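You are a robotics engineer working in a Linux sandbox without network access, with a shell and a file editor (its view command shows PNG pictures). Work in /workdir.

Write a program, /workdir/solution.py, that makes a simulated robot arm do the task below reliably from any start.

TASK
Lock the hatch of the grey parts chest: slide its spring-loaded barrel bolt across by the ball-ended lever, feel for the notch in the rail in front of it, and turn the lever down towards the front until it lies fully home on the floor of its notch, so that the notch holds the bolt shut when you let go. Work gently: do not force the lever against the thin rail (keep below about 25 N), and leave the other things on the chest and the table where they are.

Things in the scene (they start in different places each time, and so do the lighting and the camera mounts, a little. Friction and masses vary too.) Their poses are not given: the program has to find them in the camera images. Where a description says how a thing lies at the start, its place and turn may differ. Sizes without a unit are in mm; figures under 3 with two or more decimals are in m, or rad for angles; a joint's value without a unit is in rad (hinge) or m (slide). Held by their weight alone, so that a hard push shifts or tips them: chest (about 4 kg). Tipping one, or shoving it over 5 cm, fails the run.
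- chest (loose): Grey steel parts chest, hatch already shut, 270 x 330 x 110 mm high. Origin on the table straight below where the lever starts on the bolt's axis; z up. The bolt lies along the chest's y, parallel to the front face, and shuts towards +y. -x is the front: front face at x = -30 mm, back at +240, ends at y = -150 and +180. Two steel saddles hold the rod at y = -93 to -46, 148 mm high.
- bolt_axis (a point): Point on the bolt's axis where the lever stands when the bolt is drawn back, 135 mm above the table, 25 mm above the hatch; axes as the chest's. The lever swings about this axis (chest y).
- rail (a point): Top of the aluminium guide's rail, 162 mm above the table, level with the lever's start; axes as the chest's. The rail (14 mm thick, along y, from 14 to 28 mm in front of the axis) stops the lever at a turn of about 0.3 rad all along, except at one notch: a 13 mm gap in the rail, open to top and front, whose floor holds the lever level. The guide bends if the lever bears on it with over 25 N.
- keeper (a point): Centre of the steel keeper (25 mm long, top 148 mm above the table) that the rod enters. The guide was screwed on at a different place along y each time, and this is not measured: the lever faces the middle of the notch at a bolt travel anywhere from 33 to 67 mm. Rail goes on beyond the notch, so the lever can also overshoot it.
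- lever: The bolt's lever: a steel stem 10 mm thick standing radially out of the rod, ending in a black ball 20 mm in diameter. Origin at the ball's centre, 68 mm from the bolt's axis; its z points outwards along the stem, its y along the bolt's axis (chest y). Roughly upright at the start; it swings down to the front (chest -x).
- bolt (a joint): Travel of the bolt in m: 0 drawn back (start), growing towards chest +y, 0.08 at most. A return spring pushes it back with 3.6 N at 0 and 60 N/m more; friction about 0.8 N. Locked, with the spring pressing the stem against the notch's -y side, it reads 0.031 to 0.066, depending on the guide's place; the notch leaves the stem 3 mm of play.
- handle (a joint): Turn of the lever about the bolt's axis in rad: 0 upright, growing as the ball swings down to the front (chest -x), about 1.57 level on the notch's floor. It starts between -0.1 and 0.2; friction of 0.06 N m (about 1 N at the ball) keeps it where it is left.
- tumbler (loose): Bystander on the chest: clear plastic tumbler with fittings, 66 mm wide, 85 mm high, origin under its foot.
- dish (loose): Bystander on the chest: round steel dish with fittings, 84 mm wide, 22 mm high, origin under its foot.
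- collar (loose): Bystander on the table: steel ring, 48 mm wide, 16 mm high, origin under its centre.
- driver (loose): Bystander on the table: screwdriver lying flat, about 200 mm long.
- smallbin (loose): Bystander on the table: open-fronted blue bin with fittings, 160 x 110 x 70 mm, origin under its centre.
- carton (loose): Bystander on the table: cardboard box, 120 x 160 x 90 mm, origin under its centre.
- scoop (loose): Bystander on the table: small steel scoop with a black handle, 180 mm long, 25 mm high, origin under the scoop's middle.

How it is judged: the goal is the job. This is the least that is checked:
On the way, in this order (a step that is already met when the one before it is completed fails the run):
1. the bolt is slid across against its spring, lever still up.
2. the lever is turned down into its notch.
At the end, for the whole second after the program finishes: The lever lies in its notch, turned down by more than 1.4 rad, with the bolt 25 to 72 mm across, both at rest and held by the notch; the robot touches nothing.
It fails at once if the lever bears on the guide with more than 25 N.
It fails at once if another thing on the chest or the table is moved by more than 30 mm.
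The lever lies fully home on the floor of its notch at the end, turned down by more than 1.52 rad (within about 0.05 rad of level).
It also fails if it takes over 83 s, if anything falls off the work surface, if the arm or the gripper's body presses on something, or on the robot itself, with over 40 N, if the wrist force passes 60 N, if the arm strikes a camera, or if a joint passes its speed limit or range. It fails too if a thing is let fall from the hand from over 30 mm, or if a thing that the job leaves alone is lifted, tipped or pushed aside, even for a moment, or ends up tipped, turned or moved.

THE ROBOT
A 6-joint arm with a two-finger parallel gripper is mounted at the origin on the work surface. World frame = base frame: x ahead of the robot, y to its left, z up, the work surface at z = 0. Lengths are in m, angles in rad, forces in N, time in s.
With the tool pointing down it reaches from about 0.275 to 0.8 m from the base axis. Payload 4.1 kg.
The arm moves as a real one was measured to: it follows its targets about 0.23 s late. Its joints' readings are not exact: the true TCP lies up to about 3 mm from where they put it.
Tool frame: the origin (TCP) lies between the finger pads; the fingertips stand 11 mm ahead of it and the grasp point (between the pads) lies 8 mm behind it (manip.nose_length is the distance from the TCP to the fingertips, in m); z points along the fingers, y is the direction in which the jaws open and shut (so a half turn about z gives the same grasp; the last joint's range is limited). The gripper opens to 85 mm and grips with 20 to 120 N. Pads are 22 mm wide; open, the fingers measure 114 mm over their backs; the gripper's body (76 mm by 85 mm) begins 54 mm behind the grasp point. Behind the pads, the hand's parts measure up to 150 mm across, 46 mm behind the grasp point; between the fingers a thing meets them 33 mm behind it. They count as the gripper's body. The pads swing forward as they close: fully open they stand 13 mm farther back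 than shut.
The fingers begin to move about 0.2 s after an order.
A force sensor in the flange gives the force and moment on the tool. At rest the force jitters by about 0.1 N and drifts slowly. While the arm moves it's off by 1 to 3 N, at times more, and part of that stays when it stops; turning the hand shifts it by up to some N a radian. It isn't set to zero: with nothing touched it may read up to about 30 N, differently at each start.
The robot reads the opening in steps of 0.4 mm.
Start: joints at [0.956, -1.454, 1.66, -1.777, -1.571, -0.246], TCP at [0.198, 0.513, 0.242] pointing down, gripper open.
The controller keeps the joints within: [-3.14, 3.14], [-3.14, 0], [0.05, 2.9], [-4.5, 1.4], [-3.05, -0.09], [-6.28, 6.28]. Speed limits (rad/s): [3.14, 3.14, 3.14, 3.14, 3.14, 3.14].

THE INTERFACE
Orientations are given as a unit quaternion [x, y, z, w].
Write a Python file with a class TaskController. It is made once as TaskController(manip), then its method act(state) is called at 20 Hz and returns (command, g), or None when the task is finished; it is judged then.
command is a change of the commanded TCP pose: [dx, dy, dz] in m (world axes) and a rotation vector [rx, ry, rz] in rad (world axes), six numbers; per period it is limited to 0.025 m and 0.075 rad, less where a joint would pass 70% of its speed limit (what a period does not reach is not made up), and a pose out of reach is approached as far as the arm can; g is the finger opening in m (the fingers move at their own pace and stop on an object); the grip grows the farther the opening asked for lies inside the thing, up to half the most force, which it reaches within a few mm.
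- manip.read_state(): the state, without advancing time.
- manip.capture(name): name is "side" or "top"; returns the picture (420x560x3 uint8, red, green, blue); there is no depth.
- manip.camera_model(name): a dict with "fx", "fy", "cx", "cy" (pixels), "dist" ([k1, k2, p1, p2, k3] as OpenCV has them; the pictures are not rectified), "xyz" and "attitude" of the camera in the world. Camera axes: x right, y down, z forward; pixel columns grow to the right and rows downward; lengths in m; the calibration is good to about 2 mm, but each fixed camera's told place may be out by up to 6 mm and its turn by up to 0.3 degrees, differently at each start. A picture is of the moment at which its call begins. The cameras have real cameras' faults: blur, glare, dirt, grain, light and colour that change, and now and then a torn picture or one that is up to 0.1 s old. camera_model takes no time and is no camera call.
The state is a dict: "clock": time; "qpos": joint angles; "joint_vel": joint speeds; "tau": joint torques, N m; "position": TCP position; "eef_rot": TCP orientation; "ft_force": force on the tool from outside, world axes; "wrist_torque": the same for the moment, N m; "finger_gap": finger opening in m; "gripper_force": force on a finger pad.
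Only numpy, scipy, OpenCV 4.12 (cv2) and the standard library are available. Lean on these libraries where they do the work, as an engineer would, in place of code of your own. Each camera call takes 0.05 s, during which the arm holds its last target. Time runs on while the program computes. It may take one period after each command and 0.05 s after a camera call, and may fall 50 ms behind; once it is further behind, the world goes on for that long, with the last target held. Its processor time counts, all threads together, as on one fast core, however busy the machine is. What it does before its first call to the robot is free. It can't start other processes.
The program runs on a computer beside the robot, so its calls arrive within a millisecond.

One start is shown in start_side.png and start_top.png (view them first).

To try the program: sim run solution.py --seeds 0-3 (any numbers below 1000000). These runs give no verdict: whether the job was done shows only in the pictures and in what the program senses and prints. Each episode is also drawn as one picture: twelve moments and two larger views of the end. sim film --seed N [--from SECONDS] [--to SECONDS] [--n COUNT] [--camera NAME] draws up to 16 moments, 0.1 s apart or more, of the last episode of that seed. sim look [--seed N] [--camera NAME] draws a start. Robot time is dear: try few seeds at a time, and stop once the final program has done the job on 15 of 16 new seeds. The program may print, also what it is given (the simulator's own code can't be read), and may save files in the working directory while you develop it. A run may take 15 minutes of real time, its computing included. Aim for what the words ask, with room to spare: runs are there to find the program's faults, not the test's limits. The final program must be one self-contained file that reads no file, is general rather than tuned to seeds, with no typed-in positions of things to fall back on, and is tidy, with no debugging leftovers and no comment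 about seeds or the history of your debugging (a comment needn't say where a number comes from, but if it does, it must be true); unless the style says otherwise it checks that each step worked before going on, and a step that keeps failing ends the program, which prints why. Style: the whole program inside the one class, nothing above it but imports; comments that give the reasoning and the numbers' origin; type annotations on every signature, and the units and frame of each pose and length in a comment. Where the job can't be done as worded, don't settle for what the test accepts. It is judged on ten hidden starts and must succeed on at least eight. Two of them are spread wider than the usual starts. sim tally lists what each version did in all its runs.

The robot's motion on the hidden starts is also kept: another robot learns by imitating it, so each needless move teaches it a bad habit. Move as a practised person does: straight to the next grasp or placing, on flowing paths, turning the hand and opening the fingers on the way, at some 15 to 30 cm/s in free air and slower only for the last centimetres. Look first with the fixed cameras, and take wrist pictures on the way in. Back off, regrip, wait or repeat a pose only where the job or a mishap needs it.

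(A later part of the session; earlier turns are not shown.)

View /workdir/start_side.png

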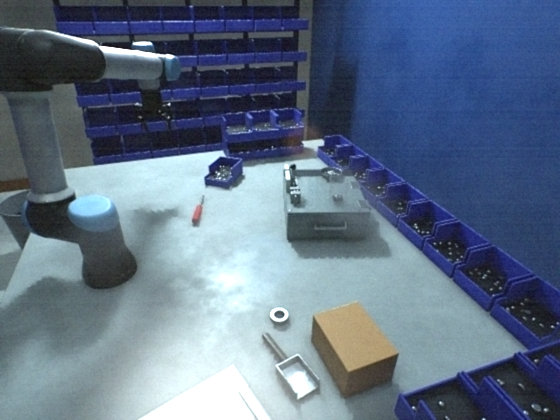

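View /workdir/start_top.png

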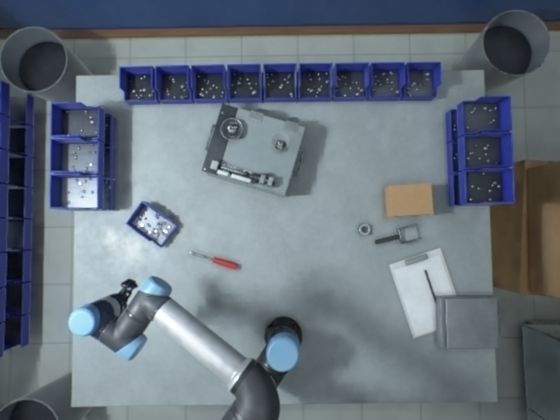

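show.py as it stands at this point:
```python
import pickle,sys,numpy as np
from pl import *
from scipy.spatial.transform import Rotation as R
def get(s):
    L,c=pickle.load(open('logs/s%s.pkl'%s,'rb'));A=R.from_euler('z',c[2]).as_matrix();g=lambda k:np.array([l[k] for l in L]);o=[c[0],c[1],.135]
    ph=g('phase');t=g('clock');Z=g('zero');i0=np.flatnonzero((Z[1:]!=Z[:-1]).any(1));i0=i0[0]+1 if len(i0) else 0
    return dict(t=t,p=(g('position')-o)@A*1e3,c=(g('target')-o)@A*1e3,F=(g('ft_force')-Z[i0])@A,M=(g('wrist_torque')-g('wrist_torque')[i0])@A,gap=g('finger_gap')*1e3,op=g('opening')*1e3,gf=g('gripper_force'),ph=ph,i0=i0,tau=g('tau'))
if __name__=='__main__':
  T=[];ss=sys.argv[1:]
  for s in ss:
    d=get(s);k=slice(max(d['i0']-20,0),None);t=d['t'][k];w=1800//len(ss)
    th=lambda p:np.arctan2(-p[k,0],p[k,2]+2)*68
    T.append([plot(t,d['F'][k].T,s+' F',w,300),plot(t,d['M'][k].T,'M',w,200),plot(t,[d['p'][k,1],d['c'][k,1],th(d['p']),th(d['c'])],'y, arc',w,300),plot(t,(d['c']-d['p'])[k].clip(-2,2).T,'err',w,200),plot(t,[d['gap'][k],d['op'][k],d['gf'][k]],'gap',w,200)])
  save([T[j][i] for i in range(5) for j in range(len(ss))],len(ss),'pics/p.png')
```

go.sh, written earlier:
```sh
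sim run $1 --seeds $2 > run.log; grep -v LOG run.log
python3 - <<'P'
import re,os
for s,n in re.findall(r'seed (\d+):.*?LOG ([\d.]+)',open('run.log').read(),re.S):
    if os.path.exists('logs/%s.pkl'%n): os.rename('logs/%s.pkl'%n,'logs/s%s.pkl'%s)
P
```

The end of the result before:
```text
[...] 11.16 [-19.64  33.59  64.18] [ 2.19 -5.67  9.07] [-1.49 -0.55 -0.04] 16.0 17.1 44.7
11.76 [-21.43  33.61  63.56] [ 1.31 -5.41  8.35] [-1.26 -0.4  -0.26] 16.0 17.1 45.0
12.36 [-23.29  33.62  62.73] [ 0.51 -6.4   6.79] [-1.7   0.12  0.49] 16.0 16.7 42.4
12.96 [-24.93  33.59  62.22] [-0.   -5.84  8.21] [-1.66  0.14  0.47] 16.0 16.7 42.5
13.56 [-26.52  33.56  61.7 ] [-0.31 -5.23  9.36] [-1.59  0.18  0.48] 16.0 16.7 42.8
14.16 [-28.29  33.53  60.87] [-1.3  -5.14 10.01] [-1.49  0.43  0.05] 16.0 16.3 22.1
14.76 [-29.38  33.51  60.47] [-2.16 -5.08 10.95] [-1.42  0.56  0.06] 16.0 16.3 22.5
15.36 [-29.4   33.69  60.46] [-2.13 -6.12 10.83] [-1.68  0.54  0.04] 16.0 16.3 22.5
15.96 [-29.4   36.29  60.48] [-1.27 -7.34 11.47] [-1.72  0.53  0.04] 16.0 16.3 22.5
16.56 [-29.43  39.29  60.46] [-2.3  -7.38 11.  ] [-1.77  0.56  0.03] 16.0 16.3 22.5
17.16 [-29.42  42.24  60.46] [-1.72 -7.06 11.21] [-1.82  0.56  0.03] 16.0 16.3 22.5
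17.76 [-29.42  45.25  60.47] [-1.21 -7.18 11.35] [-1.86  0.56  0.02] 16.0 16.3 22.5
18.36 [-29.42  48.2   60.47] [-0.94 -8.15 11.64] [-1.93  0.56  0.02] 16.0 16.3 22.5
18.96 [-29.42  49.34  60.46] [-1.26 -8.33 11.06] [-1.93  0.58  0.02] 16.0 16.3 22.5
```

```bash
cd /workdir; cat > probe_m.py <<'E'
    def _send(self, p, rot=np.zeros(3)):
        d=p-self.target; self.target=p.copy()
        return np.r_[d,rot], self.opening
    def _hold(self,t):
        for _ in range(round(t/.05)): yield self._send(self.target)
    def wrench(self):
        f=self.axes.T@self.state['ft_force'];m=self.axes.T@self.state['wrist_torque']
        return np.array([-m[1]/.26,m[0]/.26,f[2]])
    def F(self): return self.wrench()-self.z0
    def Ft(self): return self.F()@[np.cos(self.turn),0,np.sin(self.turn)]
    def step(self,dy,dt):
        rad=np.array([-np.sin(self.turn),0,np.cos(self.turn)])
        self.shift+=rad*(self.F()@rad)*.0005*.05
        self.y+=dy*.05;self.turn+=dt*.05/.068
        return self._send(self._to_world(self.chest,self._ball_at(self.y,self.turn)+self.shift))
    def _run(self):
        self.target=self.state['position'].copy(); self.opening=.085; self.zero=self.state['ft_force']
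        self.chest,turn,notch=self._look(); print(self.chest,turn,notch,self.manip.read_state()['clock'])
        self.axes=Rotation.from_euler('z',self.chest[2]).as_matrix()
        self.shift=np.array([0,0,-.002]);self.turn=turn;self.y=.012
        at=lambda y,t:self._to_world(self.chest,self._ball_at(y,t)+self.shift)
        rot=(Rotation.from_euler('xz',[np.pi,self.chest[2]])*Rotation.from_quat(self.state['eef_rot']).inv()).as_rotvec()
        p0=self.target.copy();p3=at(.012,turn);p2=p3+[0,0,.13];p1=p2+(p0-p2)*.3
        n=70;self.opening=.072;lr=0
        for k in range(1,n+1):
            u=k/n;s=u*u*(3-2*u);r=min(1,u/.8);r=r*r*(3-2*r)
            yield self._send((1-s)**3*p0+3*s*(1-s)**2*p1+3*s*s*(1-s)*p2+s**3*p3,rot*(r-lr));lr=r
        yield from self._hold(.5)
        self.zero=self.state['ft_force'];self.z0=self.wrench();g=None
        for k in range(26):
            self.opening=max(self.opening-.003,.0183)
            yield self.step(0,0)
            if g is None and abs(self.F()[1])>2: g=self.state['finger_gap']+.0015
        y=(g-.02)/2;self.shift[1]+=self.y-y;self.y=y;print('travel',y,self.state['gripper_force'],self.state['finger_gap'])
        dy=notch-.010-y;dt=(.2-turn)*.068
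        for k in range(16):
            u=(k+.5)/16;s=6*u*(1-u)/.8;yield self.step(dy*s,dt*s)
        while self.Ft()<4 and self.turn<.6:
            yield self.step(0,.005)
        print('rail',self.turn,self.state['clock'])
        for k in range(12): yield self.step(0,np.clip((4-self.Ft())*.001,-.005,.005))
        while self.y<notch+.001:
            yield self.step(.004,np.clip((4-self.Ft())*.001,-.005,.005))
        while self.turn<1.75 and (self.turn<1.3 or self.Ft()<4) and self.Ft()<6:
            e=self.F()[1]+3.6+60*self.y
            yield self.step((e-np.clip(e,-1.5,1.5))*.0006,.02 if self.turn<1.4 else .004)
        print('floor',self.turn)
        yield from self._hold(.5)
        while self.F()[1]<-1 and self.y>notch-.008:
            yield self.step(-.003,0)
        yield from self._hold(.5)
        self.opening=.045
        yield from self._hold(.8)
        for k in range(20): yield self._send(self.target+[0,0,.004])
        yield from self._hold(.4)

E
cat head.py probe_m.py vision.py logwrap.py > probe.py; bash go.sh probe.py 2-3; python3 show.py 2 3
```

View /workdir/pics/p.png

```text
seed 2: ran (25.28 s, 0.18 s of it while the program computed)
  peaks (forces smoothed over 0.04 s; joint_speed as a share of its limit): {'wrist_N': 12.39, 'joint_speed': 0.29}
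  printed:
    [ 0.64413599 -0.09772143  0.03210988] 0.09000000000000002 0.05050000000000002 0.4833
    travel 0.014868000000000001 12.678198963403702 0.018672
    rail 0.36933249080882297 8.8833
    floor 1.6880559142451723
seed 3: ran (28.36 s, 0.16 s of it while the program computed)
  peaks (forces smoothed over 0.04 s; joint_speed as a share of its limit): {'wrist_N': 13.87, 'joint_speed': 0.29}
  printed:
    [ 0.61529352 -0.0955738   0.27004939] 0.16000000000000006 0.05050000000000002 0.4583
    travel 0.0072825000000000025 12.813722044229507 0.018672
    rail 0.4647840073529403 10.1583
    floor 1.7526827377214576
seed 2 drawn, picture: /workdir/pics/film_22_2.png
seed 3 drawn, picture: /workdir/pics/film_22_3.png
2 run
```

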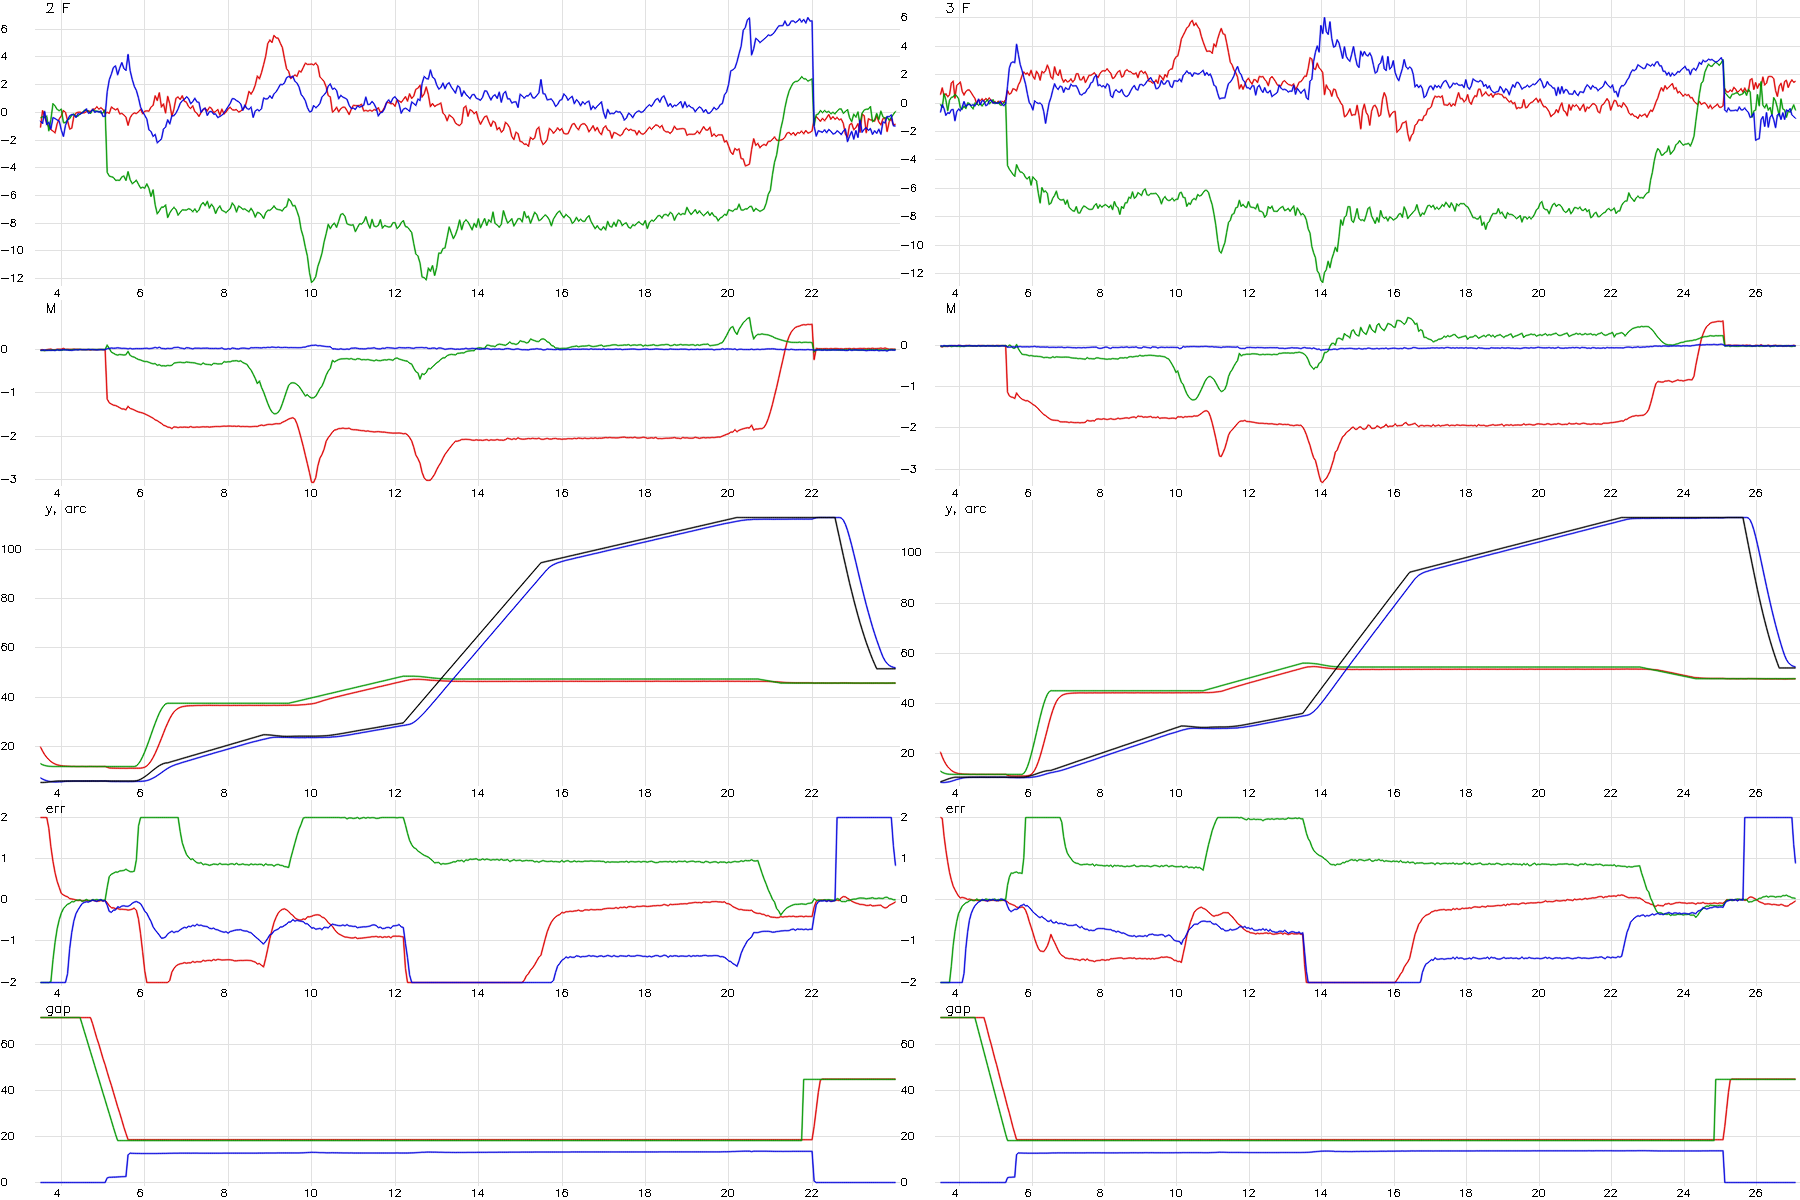

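```bash
cd /workdir; python3 - <<'E'
from show import *
np.set_printoptions(precision=2,suppress=True,linewidth=200)
for s in (2,3):
    d=get(s);print(s)
    for k in range(d['i0'],len(d['t'])-30,8):
        q=slice(k,k+8);M=d['M'][q].mean(0);F=d['F'][q].mean(0)
        print('%.2f'%d['t'][k],d['p'][q].mean(0),F,'Fm',np.array([-M[1],M[0]])/.26,'Mz %.3f xoff %.1f'%(M[2],M[2]/(M[0]/.26)*1e3))
E
```

View /workdir/pics/film_22_3.png

```text
2
4.48 [-6.1  12.01 65.78] [0.16 0.12 0.1 ] Fm [-0.01 -0.  ] Mz -0.001 xoff 301.1
4.88 [-6.04 11.73 65.93] [ 0.2  -2.23  1.21] Fm [ 0.   -2.35] Mz 0.013 xoff -5.6
5.28 [-5.94 11.3  66.51] [-0.16 -4.72  3.32] Fm [ 0.42 -5.15] Mz 0.030 xoff -5.8
5.68 [-6.11 11.51 66.83] [ 0.05 -5.19  0.86] Fm [ 0.87 -5.52] Mz 0.024 xoff -4.3
6.08 [-8.28 18.74 66.62] [ 0.71 -6.46 -1.64] Fm [ 1.3  -6.25] Mz 0.035 xoff -5.5
6.48 [-12.31  32.82  65.92] [ 0.63 -7.1  -0.22] Fm [ 1.28 -6.86] Mz 0.035 xoff -5.1
6.88 [-14.6   36.61  65.39] [ 0.52 -7.02  0.92] Fm [ 1.16 -6.86] Mz 0.030 xoff -4.4
7.28 [-16.59  36.81  64.94] [ 0.15 -6.69  0.16] Fm [ 1.29 -6.84] Mz 0.030 xoff -4.4
7.68 [-18.51  36.82  64.42] [ 0.14 -7.03  0.06] Fm [ 1.17 -6.78] Mz 0.022 xoff -3.2
8.08 [-20.41  36.82  63.82] [ 0.3  -6.86  0.68] Fm [ 1.09 -6.79] Mz 0.027 xoff -4.0
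8.48 [-22.22  36.82  63.27] [ 2.25 -7.26  0.28] Fm [ 2.62 -6.77] Mz 0.040 xoff -5.9
8.88 [-23.55  36.83  62.82] [ 5.1  -6.98  1.37] Fm [ 5.24 -6.6 ] Mz 0.051 xoff -7.8
9.28 [-23.62  36.88  62.75] [ 3.16 -6.72  2.37] Fm [ 3.48 -6.25] Mz 0.047 xoff -7.5
9.68 [-23.59  37.24  62.82] [  3.35 -10.1    0.79] Fm [ 3.93 -9.67] Mz 0.070 xoff -7.2
10.08 [-23.65  38.69  62.75] [ 2.32 -9.76  1.19] Fm [ 2.9 -9.1] Mz 0.081 xoff -8.9
10.48 [-24.1   40.57  62.55] [ 0.25 -7.78  1.32] Fm [ 0.89 -7.04] Mz 0.013 xoff -1.8
10.88 [-25.11  42.2   62.21] [ 0.37 -8.13  0.42] Fm [ 0.85 -7.09] Mz 0.025 xoff -3.5
11.28 [-26.24  43.79  61.77] [ 0.18 -7.96  0.49] Fm [ 0.94 -7.25] Mz 0.027 xoff -3.7
11.68 [-27.33  45.38  61.31] [ 0.59 -8.16  0.74] Fm [ 0.88 -7.35] Mz 0.035 xoff -4.8
12.08 [-28.52  46.91  60.81] [ 1.03 -8.36  0.37] Fm [ 1.1  -7.71] Mz 0.040 xoff -5.2
12.48 [-32.61  47.27  58.8 ] [  1.45 -11.22   1.9 ] Fm [  2.04 -10.73] Mz 0.041 xoff -3.8
12.88 [-39.25  46.84  54.74] [  0.28 -10.34   2.07] Fm [  0.99 -10.14] Mz 0.026 xoff -2.5
13.28 [-45.66  46.61  49.78] [-0.46 -8.4   1.71] Fm [ 0.38 -8.21] Mz 0.015 xoff -1.8
13.68 [-51.4   46.56  44.16] [-0.08 -8.05  1.14] Fm [ 0.03 -7.98] Mz 0.020 xoff -2.5
14.08 [-56.44  46.56  37.9 ] [-0.65 -7.82  1.25] Fm [-0.29 -8.  ] Mz 0.014 xoff -1.8
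14.48 [-60.71  46.57  31.1 ] [-1.24 -7.81  1.09] Fm [-0.49 -7.94] Mz 0.012 xoff -1.5
14.88 [-64.17  46.59  23.86] [-1.97 -7.65  1.09] Fm [-0.67 -7.89] Mz 0.003 xoff -0.4
15.28 [-66.76  46.6   16.28] [-1.78 -7.5   1.37] Fm [-0.81 -7.88] Mz 0.009 xoff -1.1
15.68 [-68.18  46.61  10.61] [-1.26 -7.52  0.88] Fm [-0.23 -7.9 ] Mz 0.003 xoff -0.4
16.08 [-68.59  46.6    8.58] [-1.12 -7.66  0.92] Fm [-0.23 -7.87] Mz 0.007 xoff -0.9
16.48 [-68.86  46.6    6.98] [-1.05 -7.88  0.57] Fm [-0.31 -7.85] Mz 0.011 xoff -1.4
16.88 [-69.08  46.61   5.38] [-1.35 -8.21  0.15] Fm [-0.36 -7.8 ] Mz 0.007 xoff -1.0
17.28 [-69.28  46.62   3.79] [-1.38 -8.05 -0.12] Fm [-0.4  -7.78] Mz 0.008 xoff -1.1
17.68 [-69.43  46.61   2.2 ] [-1.39 -8.03  0.08] Fm [-0.39 -7.79] Mz 0.009 xoff -1.2
18.08 [-69.54  46.62   0.6 ] [-1.04 -7.62  0.85] Fm [-0.4  -7.84] Mz 0.009 xoff -1.1
18.48 [-69.62  46.61  -1.  ] [-1.25 -7.38  0.62] Fm [-0.41 -7.83] Mz 0.008 xoff -1.0
18.88 [-69.67  46.61  -2.61] [-1.42 -7.16  0.4 ] Fm [-0.41 -7.8 ] Mz 0.006 xoff -0.8
19.28 [-69.68  46.62  -4.22] [-1.31 -7.28  0.2 ] Fm [-0.42 -7.8 ] Mz 0.005 xoff -0.6
19.68 [-69.63  46.63  -5.77] [-1.98 -7.4   1.22] Fm [-0.97 -7.58] Mz 0.010 xoff -1.4
20.08 [-69.53  46.6   -7.07] [-3.14 -6.94  4.74] Fm [-2.07 -7.09] Mz 0.005 xoff -0.7
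20.48 [-69.46  46.59  -7.67] [-2.49 -6.95  5.24] Fm [-1.51 -6.95] Mz 0.005 xoff -0.7
20.88 [-69.45  46.43  -7.73] [-2.01 -4.04  5.84] Fm [-1.1  -4.34] Mz 0.012 xoff -2.7
21.28 [-69.49  46.06  -7.77] [-1.58  1.39  6.49] Fm [-0.69  1.02] Mz 0.001 xoff 0.9
21.68 [-69.52  45.97  -7.83] [-1.28  2.01  5.72] Fm [-0.53  1.81] Mz -0.003 xoff -1.8
22.08 [-69.87  45.89  -8.46] [-0.4   0.03 -1.36] Fm [0.01 0.08] Mz -0.010 xoff -127.6
22.48 [-69.91  45.9   -7.29] [-0.76  0.12 -1.48] Fm [0.02 0.08] Mz -0.012 xoff -156.5
3
4.46 [-10.82  11.99  65.16] [0.25 0.01 0.07] Fm [-0.01  0.02] Mz 0.003 xoff 128.8
4.86 [-10.83  11.99  65.15] [0.11 0.05 0.04] Fm [-0.01  0.03] Mz 0.001 xoff 46.1
5.26 [-10.76  11.47  65.57] [ 0.85 -4.08  2.5 ] Fm [ 0.06 -4.06] Mz -0.021 xoff 5.1
5.66 [-10.84  11.62  65.93] [ 2.02 -5.14  1.06] Fm [ 0.81 -5.13] Mz -0.019 xoff 3.7
6.06 [-11.69  21.02  65.87] [ 2.14 -6.08 -0.3 ] Fm [ 1.02 -6.12] Mz -0.022 xoff 3.7
6.46 [-13.16  39.26  65.71] [ 2.1  -6.69  0.91] Fm [ 1.05 -6.95] Mz -0.032 xoff 4.5
6.86 [-14.8   44.18  65.49] [ 1.66 -7.21  1.13] Fm [ 1.08 -7.13] Mz -0.038 xoff 5.4
7.26 [-16.73  44.42  65.21] [ 1.81 -7.43  0.91] Fm [ 1.18 -7.09] Mz -0.039 xoff 5.5
7.66 [-18.69  44.44  64.85] [ 2.12 -7.21  1.44] Fm [ 1.17 -6.87] Mz -0.039 xoff 5.7
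8.06 [-20.68  44.45  64.4 ] [ 2.13 -7.29  0.89] Fm [ 1.2  -6.82] Mz -0.040 xoff 5.8
8.46 [-22.6   44.46  63.89] [ 2.14 -6.83  0.83] Fm [ 1.06 -6.71] Mz -0.030 xoff 4.5
8.86 [-24.5   44.46  63.32] [ 2.05 -6.33  1.31] Fm [ 0.91 -6.62] Mz -0.036 xoff 5.4
9.26 [-26.43  44.46  62.69] [ 1.63 -6.52  1.41] Fm [ 0.92 -6.68] Mz -0.034 xoff 5.1
9.66 [-28.3   44.46  62.08] [ 2.59 -6.73  1.46] Fm [ 1.69 -6.73] Mz -0.034 xoff 5.1
10.06 [-29.87  44.48  61.5 ] [ 5.07 -6.73  1.98] Fm [ 4.14 -6.62] Mz -0.027 xoff 4.1
10.46 [-30.29  44.52  61.34] [ 4.82 -6.41  2.15] Fm [ 4.16 -6.33] Mz -0.014 xoff 2.2
10.86 [-30.22  44.75  61.38] [ 4.23 -8.36  1.22] Fm [ 3.42 -8.31] Mz -0.024 xoff 2.9
11.26 [-30.3   46.07  61.3 ] [ 3.47 -8.55  1.33] Fm [ 2.85 -8.47] Mz -0.025 xoff 3.0
11.66 [-30.72  47.81  61.09] [ 1.44 -7.14  1.65] Fm [ 0.86 -7.06] Mz -0.045 xoff 6.4
12.06 [-31.65  49.43  60.75] [ 1.7  -7.48  1.05] Fm [ 0.77 -7.19] Mz -0.040 xoff 5.6
12.46 [-32.7   51.02  60.31] [ 1.54 -7.47  0.79] Fm [ 0.78 -7.29] Mz -0.044 xoff 6.0
12.86 [-33.76  52.61  59.82] [ 1.39 -7.38  0.98] Fm [ 0.66 -7.36] Mz -0.053 xoff 7.2
13.26 [-34.84  54.18  59.33] [ 1.66 -7.9   0.74] Fm [ 0.77 -7.77] Mz -0.050 xoff 6.4
13.66 [-37.68  54.77  57.8 ] [  2.64 -11.15   3.49] Fm [  1.78 -11.15] Mz -0.073 xoff 6.5
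14.06 [-43.93  54.16  53.74] [  0.86 -11.02   4.85] Fm [  0.06 -11.26] Mz -0.084 xoff 7.5
14.46 [-50.32  53.81  48.55] [-0.43 -8.09  3.5 ] Fm [-0.9  -8.31] Mz -0.063 xoff 7.6
14.86 [-55.99  53.76  42.76] [-0.68 -8.03  3.33] Fm [-1.25 -7.69] Mz -0.068 xoff 8.8
15.26 [-60.93  53.76  36.39] [-0.66 -7.87  2.86] Fm [-1.68 -7.57] Mz -0.063 xoff 8.3
15.66 [-65.07  53.78  29.47] [-0.21 -8.07  2.7 ] Fm [-1.8  -7.47] Mz -0.060 xoff 8.0
16.06 [-68.36  53.8   22.11] [-1.79 -7.79  2.33] Fm [-2.35 -7.36] Mz -0.060 xoff 8.1
16.46 [-70.64  53.82  15.17] [-1.45 -7.62  1.36] Fm [-1.77 -7.39] Mz -0.052 xoff 7.1
16.86 [-71.5   53.84  12.28] [ 0.   -7.3   1.06] Fm [-0.58 -7.44] Mz -0.050 xoff 6.7
17.26 [-71.91  53.84  10.67] [ 0.06 -7.15  1.34] Fm [-0.87 -7.42] Mz -0.045 xoff 6.0
17.66 [-72.28  53.84   9.09] [ 0.33 -7.17  1.33] Fm [-0.85 -7.41] Mz -0.048 xoff 6.4
18.06 [-72.61  53.84   7.5 ] [ 0.5  -7.99  1.48] Fm [-0.85 -7.43] Mz -0.052 xoff 7.0
18.46 [-72.9   53.85   5.9 ] [ 0.64 -8.13  1.03] Fm [-0.95 -7.42] Mz -0.055 xoff 7.4
18.86 [-73.16  53.85   4.32] [ 0.42 -7.75  0.93] Fm [-0.98 -7.38] Mz -0.049 xoff 6.6
19.26 [-73.37  53.86   2.71] [-0.15 -8.01  1.25] Fm [-0.97 -7.37] Mz -0.054 xoff 7.3
19.66 [-73.55  53.86   1.11] [ 0.12 -7.72  1.4 ] Fm [-1.03 -7.33] Mz -0.043 xoff 5.9
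20.06 [-73.69  53.86  -0.5 ] [-0.47 -7.3   1.27] Fm [-1.07 -7.31] Mz -0.046 xoff 6.3
20.46 [-73.8   53.85  -2.11] [-0.41 -7.36  0.87] Fm [-1.07 -7.3 ] Mz -0.047 xoff 6.5
20.86 [-73.86  53.86  -3.72] [-0.23 -7.45  0.74] Fm [-1.08 -7.26] Mz -0.041 xoff 5.7
21.26 [-73.89  53.86  -5.34] [-0.26 -7.72  1.13] Fm [-1.09 -7.28] Mz -0.049 xoff 6.7
21.66 [-73.88  53.88  -6.96] [-0.09 -7.61  1.24] Fm [-1.14 -7.22] Mz -0.047 xoff 6.4
22.06 [-73.83  53.9   -8.58] [-0.07 -7.25  1.08] Fm [-1.1  -7.01] Mz -0.042 xoff 6.0
22.46 [-73.76  53.91  -9.6 ] [-0.84 -6.6   2.37] Fm [-1.65 -6.56] Mz -0.030 xoff 4.6
22.86 [-73.79  53.78  -9.73] [-0.55 -5.42  2.68] Fm [-1.59 -5.33] Mz -0.015 xoff 2.7
23.26 [-73.84  53.03  -9.78] [ 0.99 -3.38  2.36] Fm [-0.34 -3.31] Mz -0.003 xoff 0.9
23.66 [-73.84  51.85  -9.78] [ 0.88 -2.94  2.27] Fm [-0.24 -3.25] Mz 0.001 xoff -0.4
24.06 [-73.83  50.72  -9.79] [ 0.29 -1.81  2.43] Fm [-0.55 -2.3 ] Mz 0.014 xoff -6.0
24.46 [-73.84  50.24  -9.9 ] [-0.14  2.32  3.  ] Fm [-0.89  1.7 ] Mz 0.031 xoff 18.5
24.86 [-73.86  50.17  -9.98] [0.23 2.03 1.73] Fm [-0.6   1.46] Mz 0.026 xoff 17.6
25.26 [-73.92  50.06 -10.1 ] [ 0.93  0.64 -0.45] Fm [0.02 0.06] Mz 0.009 xoff 161.2
```

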